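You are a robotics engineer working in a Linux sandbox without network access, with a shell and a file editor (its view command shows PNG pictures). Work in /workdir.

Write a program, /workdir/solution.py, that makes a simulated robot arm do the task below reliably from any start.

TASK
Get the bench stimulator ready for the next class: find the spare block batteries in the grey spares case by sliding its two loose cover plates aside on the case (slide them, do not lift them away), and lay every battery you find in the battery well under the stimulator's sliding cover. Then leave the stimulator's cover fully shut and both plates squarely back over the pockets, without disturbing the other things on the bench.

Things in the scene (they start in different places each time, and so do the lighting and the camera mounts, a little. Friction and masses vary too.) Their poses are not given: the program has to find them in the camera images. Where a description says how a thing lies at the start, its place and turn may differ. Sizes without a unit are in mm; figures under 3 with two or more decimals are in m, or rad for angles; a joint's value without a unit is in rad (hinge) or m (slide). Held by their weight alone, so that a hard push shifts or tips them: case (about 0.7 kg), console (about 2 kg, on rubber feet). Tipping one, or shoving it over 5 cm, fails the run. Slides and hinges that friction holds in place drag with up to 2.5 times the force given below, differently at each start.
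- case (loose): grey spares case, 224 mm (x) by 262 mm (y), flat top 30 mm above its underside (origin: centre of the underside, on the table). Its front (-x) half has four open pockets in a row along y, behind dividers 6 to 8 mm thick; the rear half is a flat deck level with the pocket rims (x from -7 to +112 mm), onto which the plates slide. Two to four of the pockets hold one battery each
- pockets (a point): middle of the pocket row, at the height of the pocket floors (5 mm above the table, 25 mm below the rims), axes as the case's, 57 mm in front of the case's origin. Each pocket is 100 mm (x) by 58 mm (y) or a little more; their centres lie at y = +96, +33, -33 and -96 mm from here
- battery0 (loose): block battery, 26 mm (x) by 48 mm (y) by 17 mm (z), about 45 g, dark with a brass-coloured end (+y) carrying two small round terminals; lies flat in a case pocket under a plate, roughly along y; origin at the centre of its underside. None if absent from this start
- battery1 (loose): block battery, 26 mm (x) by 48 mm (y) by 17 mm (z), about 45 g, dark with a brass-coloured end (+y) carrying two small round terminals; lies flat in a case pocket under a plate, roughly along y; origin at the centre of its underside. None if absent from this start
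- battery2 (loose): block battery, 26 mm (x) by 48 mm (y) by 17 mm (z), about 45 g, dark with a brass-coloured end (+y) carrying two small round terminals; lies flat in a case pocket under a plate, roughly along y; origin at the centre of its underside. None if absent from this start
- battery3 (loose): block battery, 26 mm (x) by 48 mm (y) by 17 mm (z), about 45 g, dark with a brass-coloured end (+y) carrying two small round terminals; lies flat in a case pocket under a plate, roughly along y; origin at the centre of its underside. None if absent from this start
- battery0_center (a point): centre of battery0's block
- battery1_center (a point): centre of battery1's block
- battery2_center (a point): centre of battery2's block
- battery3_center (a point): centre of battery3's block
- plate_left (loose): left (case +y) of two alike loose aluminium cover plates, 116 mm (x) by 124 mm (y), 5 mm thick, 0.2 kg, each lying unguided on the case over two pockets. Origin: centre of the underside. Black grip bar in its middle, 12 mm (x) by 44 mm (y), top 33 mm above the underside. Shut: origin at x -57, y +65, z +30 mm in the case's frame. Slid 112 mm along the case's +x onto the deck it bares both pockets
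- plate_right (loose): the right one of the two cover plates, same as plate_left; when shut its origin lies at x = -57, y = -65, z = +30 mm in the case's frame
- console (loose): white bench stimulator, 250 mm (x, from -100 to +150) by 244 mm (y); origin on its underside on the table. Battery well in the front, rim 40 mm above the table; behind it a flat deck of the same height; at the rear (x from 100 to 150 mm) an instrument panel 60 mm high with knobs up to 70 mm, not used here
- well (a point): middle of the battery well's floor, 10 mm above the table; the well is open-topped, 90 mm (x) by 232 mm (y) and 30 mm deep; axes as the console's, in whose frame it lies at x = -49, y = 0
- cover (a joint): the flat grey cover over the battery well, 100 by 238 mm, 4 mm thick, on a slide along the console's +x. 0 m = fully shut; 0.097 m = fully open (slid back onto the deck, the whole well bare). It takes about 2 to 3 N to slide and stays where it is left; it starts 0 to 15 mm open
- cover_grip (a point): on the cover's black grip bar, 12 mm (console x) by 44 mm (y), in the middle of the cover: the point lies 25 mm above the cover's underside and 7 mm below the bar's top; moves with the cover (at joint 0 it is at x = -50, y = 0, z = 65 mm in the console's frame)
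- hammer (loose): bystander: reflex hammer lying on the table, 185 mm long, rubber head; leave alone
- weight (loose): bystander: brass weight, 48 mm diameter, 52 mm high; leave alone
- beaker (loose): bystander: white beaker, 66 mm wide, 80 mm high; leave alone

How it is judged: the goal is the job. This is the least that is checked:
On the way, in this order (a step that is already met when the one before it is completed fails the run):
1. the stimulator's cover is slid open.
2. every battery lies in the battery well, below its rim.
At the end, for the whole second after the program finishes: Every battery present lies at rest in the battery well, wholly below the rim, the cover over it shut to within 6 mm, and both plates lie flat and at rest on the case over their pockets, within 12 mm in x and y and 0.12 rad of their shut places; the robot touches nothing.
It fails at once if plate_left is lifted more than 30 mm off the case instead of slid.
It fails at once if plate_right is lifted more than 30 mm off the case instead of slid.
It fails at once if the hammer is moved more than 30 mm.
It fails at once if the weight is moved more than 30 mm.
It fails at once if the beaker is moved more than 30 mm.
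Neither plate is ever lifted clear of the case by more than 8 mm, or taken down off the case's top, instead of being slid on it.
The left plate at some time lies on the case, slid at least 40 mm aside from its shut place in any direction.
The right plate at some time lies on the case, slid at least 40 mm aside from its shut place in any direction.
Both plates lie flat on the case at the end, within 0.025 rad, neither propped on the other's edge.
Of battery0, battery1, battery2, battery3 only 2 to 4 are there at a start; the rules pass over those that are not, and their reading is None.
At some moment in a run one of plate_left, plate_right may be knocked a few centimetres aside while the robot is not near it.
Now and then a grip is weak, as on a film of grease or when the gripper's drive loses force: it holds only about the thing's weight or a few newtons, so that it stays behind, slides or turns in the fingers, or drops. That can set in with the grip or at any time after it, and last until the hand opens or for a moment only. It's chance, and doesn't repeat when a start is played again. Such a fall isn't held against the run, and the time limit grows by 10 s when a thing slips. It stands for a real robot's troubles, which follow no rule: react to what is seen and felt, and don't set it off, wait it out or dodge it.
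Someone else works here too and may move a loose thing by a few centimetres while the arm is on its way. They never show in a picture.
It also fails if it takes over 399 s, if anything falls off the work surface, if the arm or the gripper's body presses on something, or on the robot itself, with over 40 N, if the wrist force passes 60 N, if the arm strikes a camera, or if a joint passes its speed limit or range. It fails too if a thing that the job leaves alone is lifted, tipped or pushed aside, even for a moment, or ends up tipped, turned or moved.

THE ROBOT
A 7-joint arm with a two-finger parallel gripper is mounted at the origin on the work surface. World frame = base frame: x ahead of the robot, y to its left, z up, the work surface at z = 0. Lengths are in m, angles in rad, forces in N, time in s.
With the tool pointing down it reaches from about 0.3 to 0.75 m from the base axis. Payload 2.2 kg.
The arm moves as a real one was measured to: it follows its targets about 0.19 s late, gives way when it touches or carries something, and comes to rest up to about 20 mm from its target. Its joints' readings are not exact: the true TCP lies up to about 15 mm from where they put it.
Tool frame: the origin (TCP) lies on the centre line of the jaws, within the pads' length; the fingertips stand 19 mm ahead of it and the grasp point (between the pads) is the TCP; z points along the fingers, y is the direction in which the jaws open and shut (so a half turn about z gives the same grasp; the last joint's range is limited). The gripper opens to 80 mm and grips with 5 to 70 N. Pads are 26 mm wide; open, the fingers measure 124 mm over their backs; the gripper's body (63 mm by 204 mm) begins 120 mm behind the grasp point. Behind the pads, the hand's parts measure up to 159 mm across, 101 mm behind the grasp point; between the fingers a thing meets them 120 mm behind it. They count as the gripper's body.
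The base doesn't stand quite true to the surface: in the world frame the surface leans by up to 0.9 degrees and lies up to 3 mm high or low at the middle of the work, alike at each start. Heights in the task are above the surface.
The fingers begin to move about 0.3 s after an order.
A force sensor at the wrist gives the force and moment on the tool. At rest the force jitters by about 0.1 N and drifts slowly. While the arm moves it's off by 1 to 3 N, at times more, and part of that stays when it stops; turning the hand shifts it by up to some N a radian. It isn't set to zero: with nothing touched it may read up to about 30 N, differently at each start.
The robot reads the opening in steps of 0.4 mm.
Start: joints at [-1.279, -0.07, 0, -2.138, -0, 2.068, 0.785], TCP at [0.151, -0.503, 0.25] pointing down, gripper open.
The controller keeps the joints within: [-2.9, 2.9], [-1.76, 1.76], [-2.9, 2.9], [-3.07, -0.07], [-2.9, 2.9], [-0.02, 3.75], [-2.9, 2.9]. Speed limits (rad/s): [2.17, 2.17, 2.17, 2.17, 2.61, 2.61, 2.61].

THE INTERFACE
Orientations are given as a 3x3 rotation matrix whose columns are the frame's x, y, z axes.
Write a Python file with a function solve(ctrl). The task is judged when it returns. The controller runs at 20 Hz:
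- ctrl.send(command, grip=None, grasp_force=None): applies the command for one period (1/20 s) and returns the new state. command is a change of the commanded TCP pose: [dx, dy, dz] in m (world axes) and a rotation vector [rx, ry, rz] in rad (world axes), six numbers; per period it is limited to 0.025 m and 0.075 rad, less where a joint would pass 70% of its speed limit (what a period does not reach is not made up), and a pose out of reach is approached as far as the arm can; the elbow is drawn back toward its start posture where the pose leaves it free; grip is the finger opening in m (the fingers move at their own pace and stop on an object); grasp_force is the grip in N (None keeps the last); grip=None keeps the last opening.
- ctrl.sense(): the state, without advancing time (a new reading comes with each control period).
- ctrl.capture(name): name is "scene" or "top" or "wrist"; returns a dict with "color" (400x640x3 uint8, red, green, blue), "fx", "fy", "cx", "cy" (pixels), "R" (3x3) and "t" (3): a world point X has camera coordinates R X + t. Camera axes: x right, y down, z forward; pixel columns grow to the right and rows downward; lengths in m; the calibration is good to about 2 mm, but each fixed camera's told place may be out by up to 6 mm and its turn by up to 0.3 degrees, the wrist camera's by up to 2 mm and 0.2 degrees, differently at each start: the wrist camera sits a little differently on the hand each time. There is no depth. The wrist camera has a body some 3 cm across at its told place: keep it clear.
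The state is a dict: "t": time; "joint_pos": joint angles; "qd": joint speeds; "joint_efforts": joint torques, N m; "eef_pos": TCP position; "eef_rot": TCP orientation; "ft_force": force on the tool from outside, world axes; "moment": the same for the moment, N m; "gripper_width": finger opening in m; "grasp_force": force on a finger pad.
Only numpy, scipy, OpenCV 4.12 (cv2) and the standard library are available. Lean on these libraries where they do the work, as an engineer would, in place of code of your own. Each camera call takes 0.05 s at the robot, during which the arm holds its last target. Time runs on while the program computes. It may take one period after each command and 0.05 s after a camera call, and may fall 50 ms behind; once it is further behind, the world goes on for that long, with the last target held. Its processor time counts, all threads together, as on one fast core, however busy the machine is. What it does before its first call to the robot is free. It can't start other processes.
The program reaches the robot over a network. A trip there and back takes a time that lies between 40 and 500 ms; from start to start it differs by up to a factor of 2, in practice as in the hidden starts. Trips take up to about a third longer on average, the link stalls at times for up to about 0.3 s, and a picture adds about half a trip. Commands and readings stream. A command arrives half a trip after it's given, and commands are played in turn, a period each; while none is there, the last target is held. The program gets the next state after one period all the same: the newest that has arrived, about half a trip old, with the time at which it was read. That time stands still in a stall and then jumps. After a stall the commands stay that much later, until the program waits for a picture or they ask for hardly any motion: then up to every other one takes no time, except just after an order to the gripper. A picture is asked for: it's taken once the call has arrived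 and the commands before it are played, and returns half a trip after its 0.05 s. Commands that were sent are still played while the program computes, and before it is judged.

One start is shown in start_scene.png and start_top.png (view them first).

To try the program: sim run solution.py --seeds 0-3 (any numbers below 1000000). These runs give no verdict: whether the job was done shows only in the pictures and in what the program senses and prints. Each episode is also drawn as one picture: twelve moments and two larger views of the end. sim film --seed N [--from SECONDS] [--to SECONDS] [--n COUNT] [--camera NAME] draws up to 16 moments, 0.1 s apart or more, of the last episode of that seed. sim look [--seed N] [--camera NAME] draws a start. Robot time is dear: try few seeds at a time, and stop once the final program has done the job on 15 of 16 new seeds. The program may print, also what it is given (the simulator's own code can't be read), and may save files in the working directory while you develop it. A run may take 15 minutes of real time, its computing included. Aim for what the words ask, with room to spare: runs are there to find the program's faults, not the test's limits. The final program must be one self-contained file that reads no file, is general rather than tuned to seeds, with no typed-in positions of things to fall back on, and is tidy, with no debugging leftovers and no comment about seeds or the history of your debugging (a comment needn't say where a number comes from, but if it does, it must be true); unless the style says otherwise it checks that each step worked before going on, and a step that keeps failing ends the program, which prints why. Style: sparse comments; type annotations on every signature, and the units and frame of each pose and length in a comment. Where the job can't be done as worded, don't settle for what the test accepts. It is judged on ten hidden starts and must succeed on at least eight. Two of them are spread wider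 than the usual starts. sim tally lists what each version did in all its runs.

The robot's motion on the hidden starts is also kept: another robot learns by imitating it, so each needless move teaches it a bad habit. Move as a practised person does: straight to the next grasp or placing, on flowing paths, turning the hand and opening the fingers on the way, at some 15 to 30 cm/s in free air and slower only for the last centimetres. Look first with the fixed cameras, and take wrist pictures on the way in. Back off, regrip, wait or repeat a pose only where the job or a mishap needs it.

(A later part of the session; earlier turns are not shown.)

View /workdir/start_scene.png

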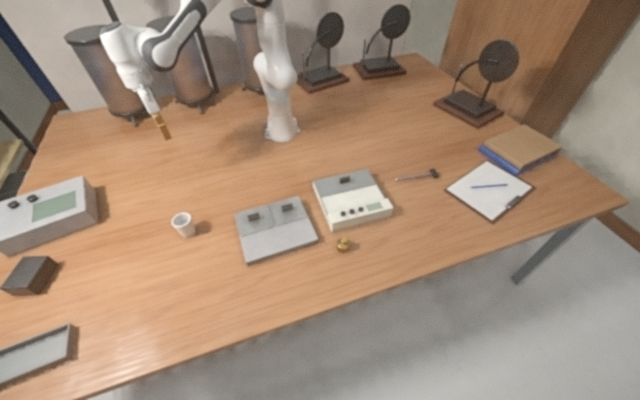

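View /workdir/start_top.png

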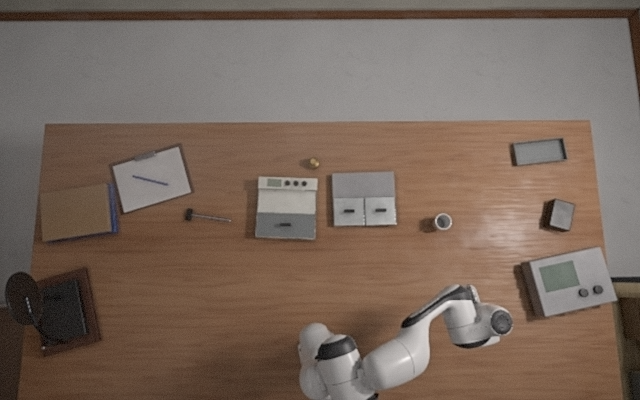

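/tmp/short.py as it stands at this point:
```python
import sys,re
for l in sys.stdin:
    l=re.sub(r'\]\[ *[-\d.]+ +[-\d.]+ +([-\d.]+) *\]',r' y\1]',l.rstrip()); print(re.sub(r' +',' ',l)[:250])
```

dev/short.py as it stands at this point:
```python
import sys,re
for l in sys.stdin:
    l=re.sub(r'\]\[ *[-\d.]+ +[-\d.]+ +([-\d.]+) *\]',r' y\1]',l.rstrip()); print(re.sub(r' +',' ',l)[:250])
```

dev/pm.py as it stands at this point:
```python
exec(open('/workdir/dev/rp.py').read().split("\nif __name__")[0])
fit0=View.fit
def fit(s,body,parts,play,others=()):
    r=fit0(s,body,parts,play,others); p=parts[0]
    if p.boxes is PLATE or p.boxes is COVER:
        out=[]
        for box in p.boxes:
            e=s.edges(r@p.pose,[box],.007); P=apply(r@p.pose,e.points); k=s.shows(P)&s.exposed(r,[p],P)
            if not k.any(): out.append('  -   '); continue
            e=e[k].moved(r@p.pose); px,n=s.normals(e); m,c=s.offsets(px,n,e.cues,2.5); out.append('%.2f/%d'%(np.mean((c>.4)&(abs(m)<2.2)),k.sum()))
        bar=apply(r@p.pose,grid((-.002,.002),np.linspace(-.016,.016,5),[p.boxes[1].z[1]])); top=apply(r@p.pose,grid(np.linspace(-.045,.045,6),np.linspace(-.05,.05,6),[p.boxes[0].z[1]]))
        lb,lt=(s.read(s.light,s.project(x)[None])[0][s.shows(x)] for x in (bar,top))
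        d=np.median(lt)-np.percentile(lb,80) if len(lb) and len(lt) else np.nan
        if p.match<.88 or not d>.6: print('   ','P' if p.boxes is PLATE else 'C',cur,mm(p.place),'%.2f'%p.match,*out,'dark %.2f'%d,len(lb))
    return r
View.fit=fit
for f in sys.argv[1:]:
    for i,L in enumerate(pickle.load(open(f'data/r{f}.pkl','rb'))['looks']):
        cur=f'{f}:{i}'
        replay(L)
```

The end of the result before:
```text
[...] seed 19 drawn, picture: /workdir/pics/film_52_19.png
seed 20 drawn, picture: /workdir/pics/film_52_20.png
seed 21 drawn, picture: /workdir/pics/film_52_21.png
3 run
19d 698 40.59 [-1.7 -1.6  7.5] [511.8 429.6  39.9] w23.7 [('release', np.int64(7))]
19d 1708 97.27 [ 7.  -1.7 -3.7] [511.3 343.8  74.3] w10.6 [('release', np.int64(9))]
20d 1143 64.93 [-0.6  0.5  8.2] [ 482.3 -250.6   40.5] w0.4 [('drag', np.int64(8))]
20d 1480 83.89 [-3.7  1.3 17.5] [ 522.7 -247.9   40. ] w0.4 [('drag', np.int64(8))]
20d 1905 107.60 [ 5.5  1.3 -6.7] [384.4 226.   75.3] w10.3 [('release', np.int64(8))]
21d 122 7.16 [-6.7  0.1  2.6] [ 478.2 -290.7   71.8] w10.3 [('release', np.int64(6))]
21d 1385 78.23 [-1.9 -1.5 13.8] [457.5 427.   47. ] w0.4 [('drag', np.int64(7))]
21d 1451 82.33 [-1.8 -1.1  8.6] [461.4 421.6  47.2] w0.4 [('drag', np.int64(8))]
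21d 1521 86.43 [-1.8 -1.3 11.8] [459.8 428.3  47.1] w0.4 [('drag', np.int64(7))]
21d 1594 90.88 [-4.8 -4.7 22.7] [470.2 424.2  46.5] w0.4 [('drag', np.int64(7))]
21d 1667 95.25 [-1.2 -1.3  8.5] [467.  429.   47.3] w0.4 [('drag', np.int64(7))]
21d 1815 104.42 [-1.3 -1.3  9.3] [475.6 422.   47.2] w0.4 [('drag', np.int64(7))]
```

```bash
cd /workdir && export OMP_NUM_THREADS=1 && python3 dev/rp.py 19d:1,2 21d:10,17 20d:5,9 | python3 dev/short.py
```

View /workdir/pics/w.png

```text
19d 1 0.45 case [ 447.5 -307.5 -1.5 y-139.9]1.00 [-52.6 66.4 3.6]1.00 [-21.8 -62.4 67.3]0.80 |
19d 2 0.29 case [ 447.9 -307.8 -1.4 y-139.7]0.91 [49. 65. 0.]0.00? [-84.3 -58.6 26.2]0.86 | [-65.3 33.6 104.9]1.00@5-22
21d 10 0.16 case [514.5 321.3 5.1 y-125.9]0.76 [ 45. 60.7 -49.5]0.73 [ 50.6 -65.2 -8.5]0.96 | [-57.2 -32.2 -28.2]0.96@5-22 [-62.2 98.4 84.2]0.00?@5-22
21d 17 0.14 case [514.4 322.1 5.3 y-125.5]1.00 [ 92.2 57. -29.2]0.99 [ 51.1 -66.4 -17.9]0.00? | [ -67. 101.2 -907. ]1.00@5-22
20d 5 0.10 case [ 552. -339.2 -1.4 y5.6]0.53 [48.5 65.3 1.2]0.00? [ 49. -65. 0.]0.00? | [-67.2 88.6 7.4]1.00@5-22 [-54.3 -33. 172.7]0.00?@5-22 [-26.3 91.5 203.6]1.00@5-22
20d 9 0.07 console [434.4 228.2 4. y142.6]0.97 [48.2 0. 0. ]0.85 | [-50.7 88.3 7.1]1.00@10-27
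```

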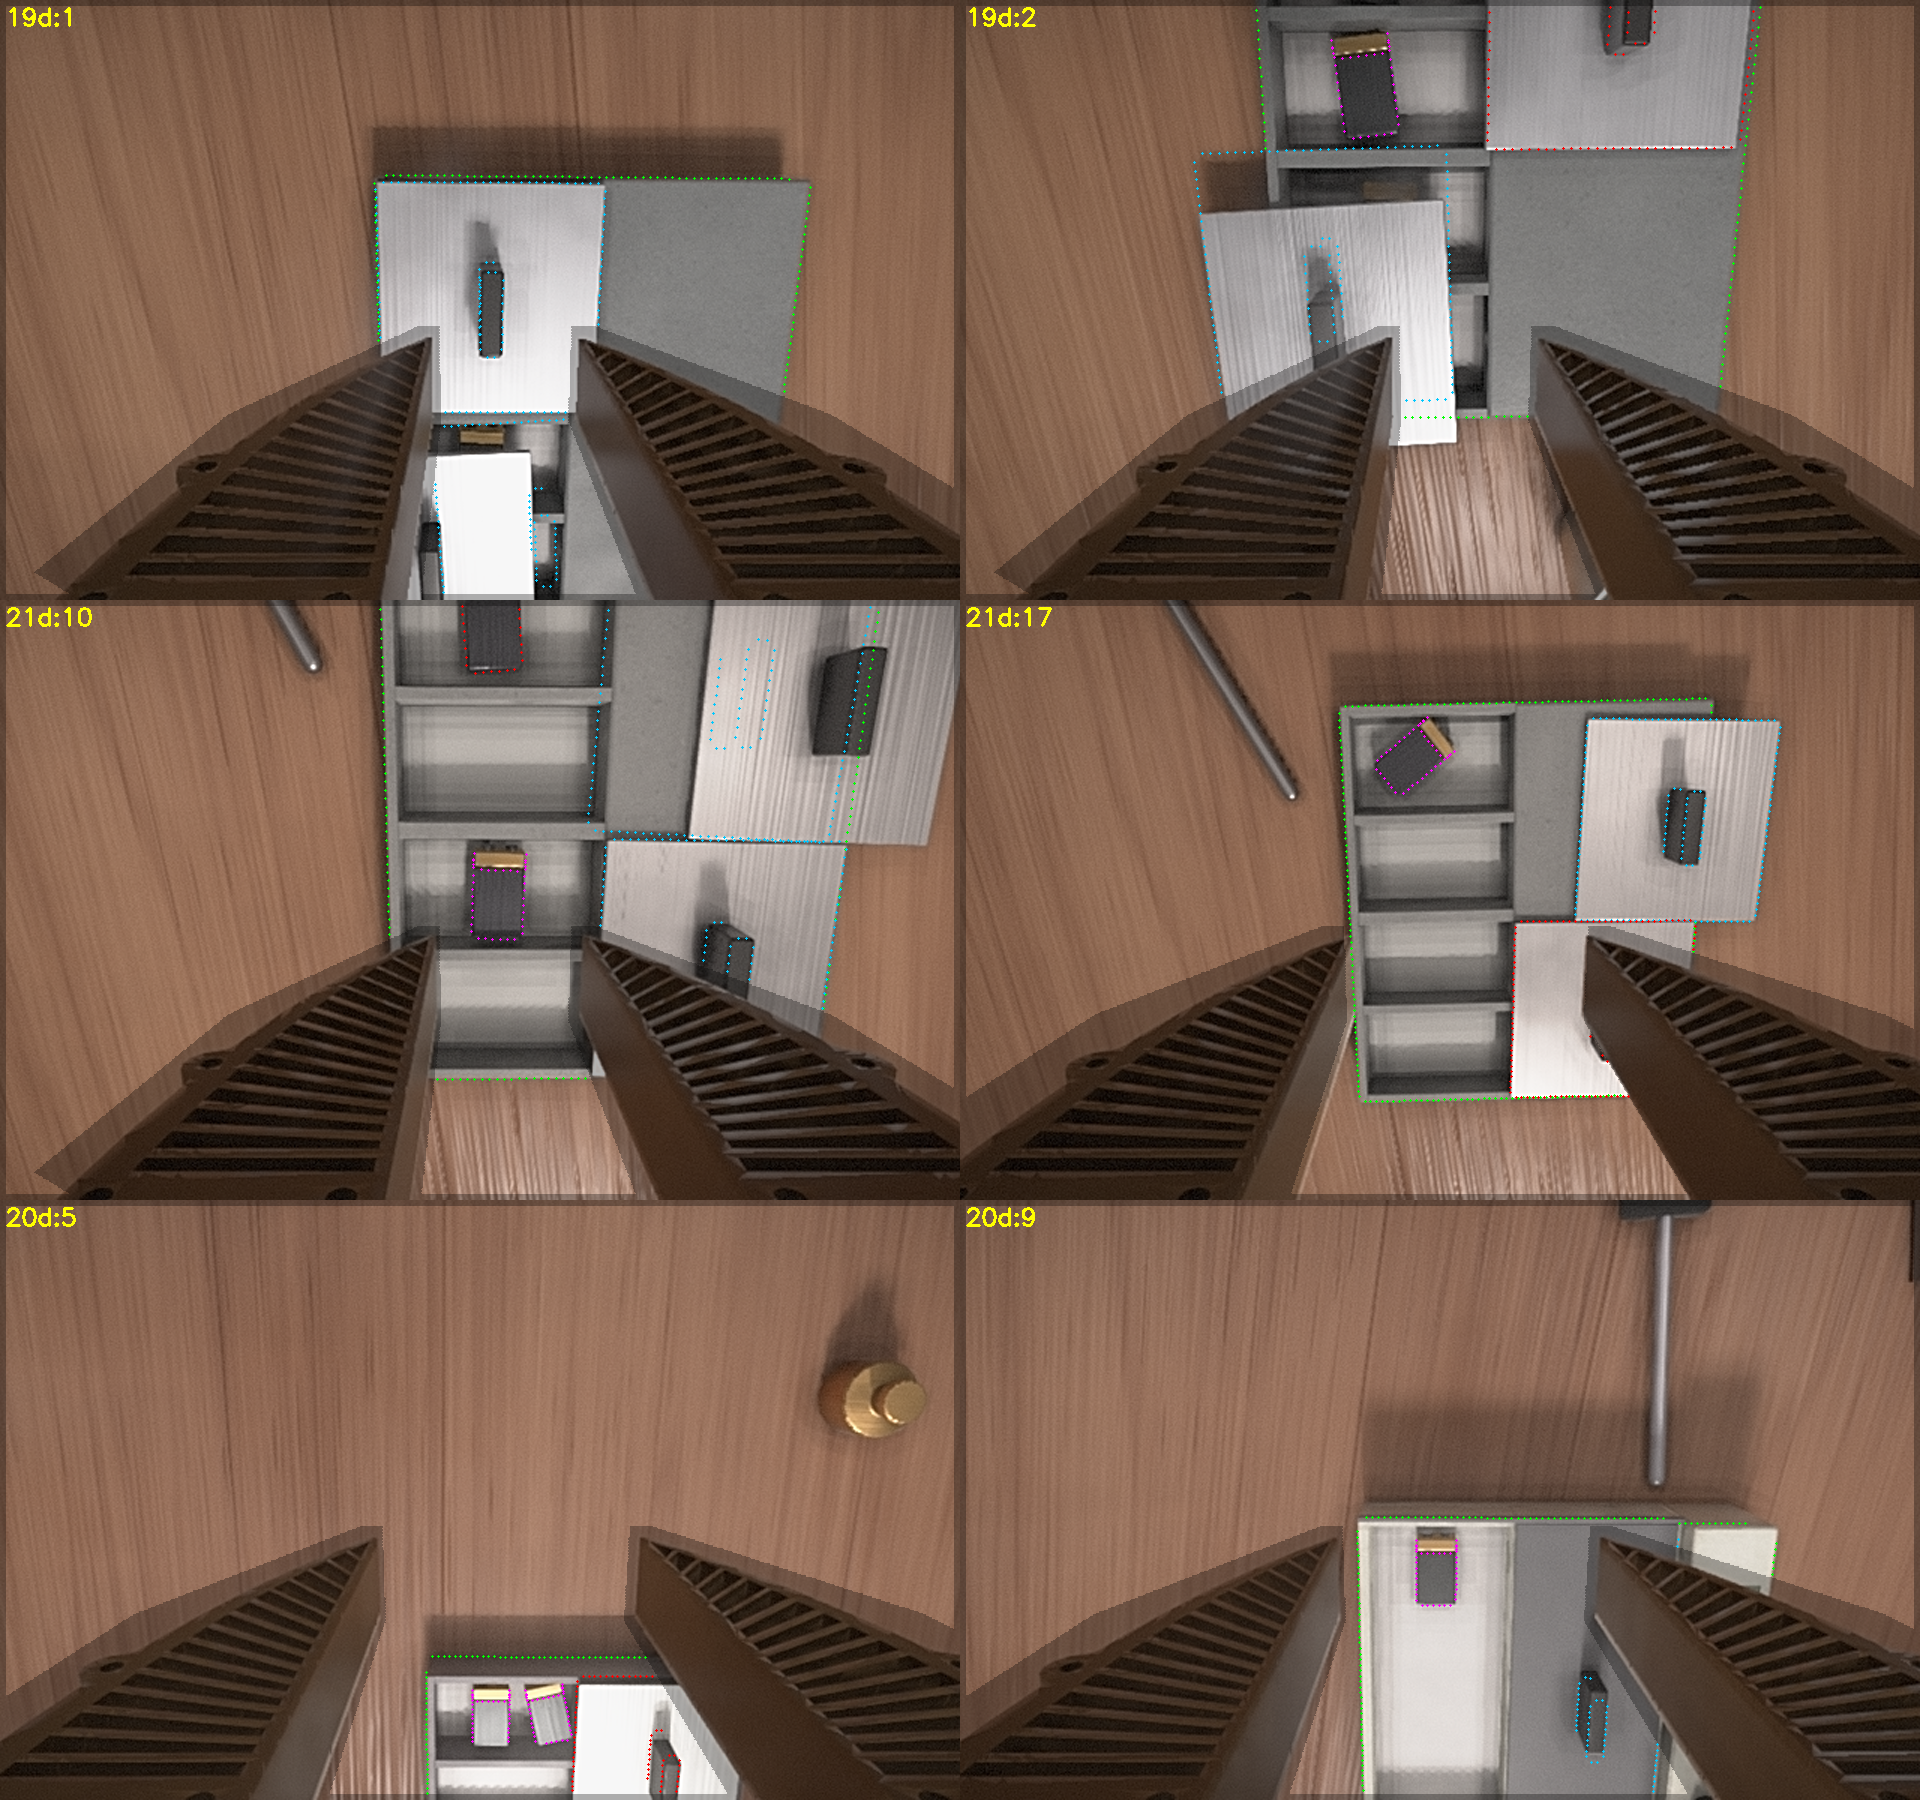

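```bash
cd /workdir && export OMP_NUM_THREADS=1 && cat > dev/pm.py <<'E'
exec(open('/workdir/dev/rp.py').read().split("\nif __name__")[0])
fit0=View.fit; rows=[]
def fit(s,body,parts,play,others=()):
    r=fit0(s,body,parts,play,others); p=parts[0]
    if (p.boxes is PLATE or p.boxes is FALLEN_PLATE) and p.match>.62:
        bar=apply(r@p.pose,grid((-.002,.002),np.linspace(-.017,.017,6),[p.boxes[1].z[1]])); top=apply(r@p.pose,grid(np.linspace(-.053,.053,10),np.linspace(-.057,.057,12),[p.boxes[0].z[1]]))
        top=top[s.exposed(r,[Part(p.boxes[1:],p.place)],top)]
        lb,lt=(s.read(s.light,s.project(x)[None])[0][s.shows(x)] for x in (bar,top)); w=s.read(s.warmth,s.project(top)[None])[0][s.shows(top)]
        d=np.median(lt)-np.percentile(lb,80) if len(lb) and len(lt) else np.nan
        if len(lt): rows.append((np.mean((lt<np.median(lt)-.6)|(w>np.median(w)+.06)),d,p.match,cur,mm(p.place),len(lt),len(lb)))
    return r
View.fit=fit
for f in sys.argv[1:]:
    for i,L in enumerate(pickle.load(open(f'data/r{f}.pkl','rb'))['looks']):
        cur=f'{f}:{i}'
        if L['body']=='case': replay(L)
print(len(rows))
for r in sorted(rows,key=lambda r:-r[0]):
    if r[0]>.03 or r[1]<.35 or r[2]<.8: print('off %.2f dark %.2f match %.2f'%r[:3],*r[3:])
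E
python3 dev/pm.py 2 3 6 7 8 9 10 11 12 13d 14d 15 16d 17d 18d 19d 20d 21d
```

```text
404
off 0.44 dark nan match 0.72 19d:3 [ 46.8 -59.3   0.5] 52 0
off 0.24 dark 0.49 match 0.65 7:6 [-44.2  50.4 -27.8] 75 12
off 0.23 dark 0.49 match 0.67 7:5 [-48.6  50.4 -28.4] 81 12
off 0.20 dark 0.61 match 0.93 18d:16 [ 48.9 -58.1  -0.6] 69 2
off 0.18 dark 0.42 match 0.85 19d:2 [-84.3 -58.7  24.3] 95 12
off 0.18 dark 0.42 match 0.86 19d:2 [-84.3 -58.6  26.2] 95 12
off 0.17 dark 0.34 match 0.76 19d:1 [-21.  -63.2  61.3] 78 12
off 0.16 dark 0.31 match 0.80 19d:1 [-21.8 -62.4  67.3] 80 12
off 0.15 dark nan match 0.83 3:8 [ 50.1 -69.4  10.9] 13 0
off 0.15 dark 0.68 match 1.00 7:1 [-56.8 -66.3  22.4] 73 12
off 0.14 dark 0.66 match 0.92 18d:14 [ 49.1 -57.1   3.6] 73 10
off 0.12 dark nan match 1.00 20d:15 [ 49.2 -62.9   5.2] 48 0
off 0.11 dark 0.59 match 0.99 13d:2 [-56.7 -65.6   3.5] 97 12
off 0.11 dark -0.33 match 0.66 10:7 [ 49.3  62.8 -39.4] 76 12
off 0.11 dark 0.63 match 0.85 18d:19 [ 49.6 -58.7  -9.9] 76 12
off 0.10 dark 0.80 match 1.00 10:2 [-52.2  66.1   4.7] 101 12
off 0.10 dark 0.73 match 0.98 18d:2 [-54.  -70.5  63.8] 103 12
off 0.10 dark nan match 0.76 18d:15 [ 48.7 -58.2  -2.3] 31 0
off 0.10 dark nan match 0.77 17d:7 [ 50.4 -61.8   0.3] 52 0
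off 0.09 dark -0.39 match 0.73 21d:10 [ 45.   60.7 -49.5] 96 12
off 0.09 dark 0.70 match 0.97 2:11 [ 32.8 -54.  -47.4] 111 12
off 0.09 dark 0.85 match 1.00 8:2 [-56.6  64.3 -10. ] 100 12
off 0.09 dark 0.60 match 1.00 18d:1 [-54.4 -71.9  62.9] 82 12
off 0.08 dark nan match 0.88 9:7 [-122.1 -185.1  -82. ] 24 0
off 0.08 dark 0.61 match 1.00 13d:1 [-57.1 -65.4  -0. ] 72 12
off 0.08 dark 0.70 match 0.96 2:11 [ 32.9 -54.1 -45.6] 111 12
off 0.08 dark 0.90 match 0.98 12:2 [-58.6 -66.2  -1.3] 99 12
off 0.08 dark 0.64 match 1.00 6:3 [ 54.2 -66.7  -1.7] 50 9
off 0.08 dark 0.87 match 0.94 2:3 [ 51.9 -63.4 -16.2] 52 10
off 0.07 dark 0.79 match 1.00 10:13 [-53.9 -62.4   1.8] 107 12
off 0.07 dark 0.69 match 0.91 15:3 [ 45.1 -62.2   6. ] 54 10
off 0.07 dark 0.60 match 1.00 18d:1 [-54.4 -71.7  57.6] 82 12
off 0.07 dark 0.82 match 0.98 21d:14 [ 50.7 -65.6  -7.6] 99 10
off 0.07 dark nan match 0.92 21d:11 [ 43.4  57.3 -28.3] 30 0
off 0.07 dark 0.91 match 0.95 15:7 [47.1 64.1  1. ] 76 10
off 0.06 dark 0.70 match 1.00 7:15 [ 51.4 -73.6   3.8] 62 4
off 0.06 dark 0.92 match 0.99 19d:13 [47.6 64.8 -2.2] 81 12
off 0.06 dark 0.81 match 0.91 10:7 [ 49.7 -62.3  -6.3] 71 10
off 0.06 dark 0.83 match 1.00 7:19 [-54.9 -67.1  -2.7] 108 12
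off 0.05 dark 0.93 match 0.98 10:7 [ 94.8  61.1 -18.5] 74 12
off 0.05 dark 0.93 match 0.98 10:7 [ 94.7  61.1 -18.3] 74 12
off 0.05 dark 0.69 match 0.63 3:6 [ 52.8  69.4 -44. ] 56 4
off 0.05 dark 0.74 match 1.00 10:3 [ 50.3 -64.9  -4.3] 56 10
off 0.05 dark 0.69 match 0.98 18d:1 [-69.3  53.   64.8] 96 12
off 0.05 dark 0.71 match 1.00 2:2 [-57.   65.3   1.5] 98 12
off 0.05 dark nan match 0.95 21d:8 [ 44.4  57.8 -24.3] 20 0
off 0.05 dark 0.92 match 1.00 6:7 [ 67.3 124.6   2.9] 81 12
off 0.05 dark 0.92 match 1.00 6:7 [ 67.1 124.6   3.1] 81 12
off 0.05 dark 0.83 match 0.96 7:10 [52.3 65.4 12.5] 83 12
off 0.05 dark 0.88 match 1.00 19d:7 [47.5 65.3 -5.2] 63 6
off 0.05 dark 0.90 match 1.00 19d:10 [47.6 65.1 -4.7] 63 7
off 0.05 dark 0.89 match 1.00 21d:15 [ 51.1 -66.4 -17.9] 64 9
off 0.05 dark 0.74 match 1.00 19d:19 [-56.7 -65.5  -1. ] 107 12
off 0.05 dark 0.83 match 1.00 21d:6 [ 50.4 -65.5  -1. ] 107 12
off 0.05 dark 0.88 match 0.99 21d:3 [50.8 64.6 -0.9] 86 10
off 0.04 dark 0.93 match 0.99 8:9 [53.8 81.5 22.5] 89 12
off 0.04 dark 0.85 match 0.89 12:16 [-55.8  65.9  -1.2] 67 8
off 0.04 dark 0.22 match 0.85 18d:20 [-55.1  58.    5. ] 67 6
off 0.04 dark 0.76 match 0.95 21d:13 [ 92.   57.6 -34.7] 67 8
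off 0.04 dark 0.76 match 0.95 21d:13 [ 92.1  57.6 -33.6] 67 8
off 0.04 dark 0.80 match 1.00 21d:19 [ 50.6 -66.6 -16. ] 67 3
off 0.04 dark 0.89 match 1.00 17d:3 [49.5 65.2 -4. ] 91 12
off 0.04 dark 0.82 match 1.00 21d:18 [ 92.4  56.7 -31.8] 114 12
off 0.04 dark 0.81 match 0.94 10:7 [ 49.7 -64.8   0.8] 69 9
off 0.04 dark 0.71 match 1.00 14d:9 [49.7 67.1 -1.2] 92 12
off 0.04 dark 0.81 match 0.98 21d:22 [ 50.6 -66.4 -14. ] 69 5
off 0.04 dark 0.85 match 0.97 8:6 [ 59.  -42.9  28.7] 94 12
off 0.04 dark 0.97 match 0.98 8:3 [53.5 77.4 19.2] 95 12
off 0.04 dark 0.82 match 1.00 21d:14 [ 92.2  57.8 -28.8] 95 12
off 0.04 dark 0.82 match 1.00 17d:2 [-60.3  64.5 -12.6] 96 12
off 0.04 dark 0.69 match 0.98 18d:1 [-69.3  53.   65.7] 96 12
off 0.04 dark 0.90 match 0.97 19d:14 [47.8 65.1 -3.1] 96 12
off 0.04 dark 0.90 match 1.00 6:2 [-58.6  63.8 -11.8] 97 12
off 0.04 dark 0.80 match 1.00 7:1 [-56.7  64.2  -5.8] 97 12
off 0.04 dark 0.70 match 1.00 19d:18 [ 47.6 -90.2   9. ] 97 12
off 0.04 dark 0.83 match 1.00 21d:3 [ 50.4 -65.4  -2.7] 49 5
off 0.04 dark 0.89 match 0.94 6:11 [ 67.6 126.7  14.3] 100 12
off 0.04 dark 0.73 match 1.00 20d:20 [ 49.1 -64.    3.7] 76 9
off 0.04 dark 0.87 match 1.00 6:1 [-53.  -63.5 -12. ] 104 12
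off 0.04 dark 0.70 match 0.95 20d:19 [ 49.2 -63.9   4.1] 78 12
off 0.04 dark 0.86 match 0.99 21d:15 [ 92.3  57.5 -32.8] 78 12
off 0.04 dark 0.89 match 1.00 6:12 [-55.5 -64.4   6.9] 107 12
off 0.04 dark 0.88 match 1.00 8:16 [-56.1 -66.    1.3] 107 12
off 0.04 dark 0.90 match 0.97 9:9 [ 54.7  76.1 -91.8] 81 12
off 0.04 dark 0.86 match 1.00 17d:12 [-56.2 -66.2  -1. ] 109 12
off 0.04 dark 0.93 match 1.00 6:5 [ 54.3 -66.1   2.7] 110 12
off 0.04 dark 0.89 match 0.99 6:3 [55.4 64.1  0.5] 83 8
off 0.04 dark 0.87 match 0.95 10:5 [ 49.5 -65.1  -0.2] 111 12
off 0.04 dark 0.57 match 0.99 14d:10 [ 32.9 -51.3 -31.2] 111 12
off 0.04 dark 0.57 match 0.99 14d:10 [ 33.  -51.2 -33. ] 111 12
off 0.04 dark 0.91 match 1.00 6:1 [-59.   65.2 -16.7] 56 4
off 0.04 dark nan match 1.00 7:17 [ 51.3 -69.1  23.8] 28 0
off 0.04 dark 0.74 match 1.00 3:10 [ 45.2 -44.  -39.2] 114 12
off 0.04 dark 0.74 match 0.99 3:10 [ 44.8 -44.1 -36.1] 114 12
off 0.04 dark 0.54 match 1.00 17d:3 [ 49.6 -66.7  -5.8] 57 5
off 0.04 dark 0.82 match 0.99 21d:21 [ 92.3  56.9 -31.2] 114 12
off 0.03 dark nan match 1.00 19d:14 [ 47.1 -90.1   9.8] 86 0
off 0.03 dark 0.76 match 1.00 3:8 [53.6 82.5 -5.9] 115 12
off 0.03 dark 0.74 match 0.99 15:5 [ 46.7 -65.6  -7.3] 115 12
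off 0.03 dark 0.93 match 0.99 17d:7 [50.6 66.3 -4.1] 115 12
off 0.03 dark 0.85 match 1.00 6:12 [-55.2  66.1   7.1] 116 12
off 0.03 dark 0.84 match 0.93 7:2 [52.5 65.3  7.9] 58 4
off 0.03 dark 0.81 match 0.95 7:3 [54.1 69.  -6.3] 116 12
off 0.03 dark 0.91 match 1.00 8:16 [-55.5  67.4   1.1] 116 12
off 0.03 dark 0.93 match 1.00 9:2 [53.5 66.8  6.8] 58 4
off 0.03 dark 0.84 match 1.00 10:13 [-53.8  69.8   5.4] 116 12
off 0.03 dark 0.87 match 1.00 17d:4 [50.3 65.8 -2.7] 116 12
off 0.03 dark 0.93 match 0.96 19d:2 [47.5 64.6 -0.6] 58 4
off 0.03 dark 0.93 match 0.96 19d:2 [47.5 64.6 -0.7] 58 4
off 0.03 dark 0.55 match 1.00 19d:17 [ 47.3 -90.2   8.9] 58 4
off 0.03 dark 0.79 match 0.99 21d:8 [ 50.7 -65.5 -10.7] 116 12
off 0.03 dark 0.80 match 0.96 21d:10 [ 50.6 -65.2  -8.5] 58 6
off 0.03 dark 0.78 match 1.00 21d:11 [ 50.6 -65.9 -12.9] 116 12
off 0.03 dark 0.79 match 0.98 21d:19 [ 92.3  56.7 -33.2] 116 12
off 0.03 dark 0.88 match 0.98 21d:21 [ 50.8 -66.5 -11.3] 60 3
off 0.03 dark 0.86 match 0.98 21d:20 [ 50.7 -66.4 -12.9] 61 3
off 0.03 dark 0.88 match 1.00 17d:6 [50.  66.  -2.5] 62 6
off 0.03 dark 0.96 match 0.77 8:3 [53.6 74.7 19.2] 94 12
off 0.03 dark 0.78 match 0.97 17d:1 [-53.2 -63.6   6.2] 95 12
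off 0.03 dark 0.96 match 0.98 10:8 [93.9 59.7  7. ] 64 8
off 0.03 dark 0.85 match 1.00 19d:1 [-52.6  66.1   6.5] 96 12
off 0.03 dark 0.85 match 1.00 19d:1 [-52.6  66.4   3.6] 96 12
off 0.03 dark 0.71 match 1.00 21d:1 [-58.  -64.   -4.8] 96 12
off 0.03 dark 0.80 match 0.99 7:12 [ 51.2 -72.5  22.6] 97 12
off 0.03 dark nan match 1.00 21d:4 [ 50.6 -65.8   1.2] 65 0
off 0.02 dark 0.32 match 1.00 20d:1 [-59.2 -67.9   6. ] 86 12
off 0.01 dark 0.31 match 1.00 20d:24 [ 49.8 -64.    1.9] 72 12
off 0.00 dark nan match 0.72 8:3 [ -56.9 -181.7  100.7] 12 0
off 0.00 dark -0.04 match 0.74 15:10 [ 49.3 -60.2 -14. ] 60 2
```

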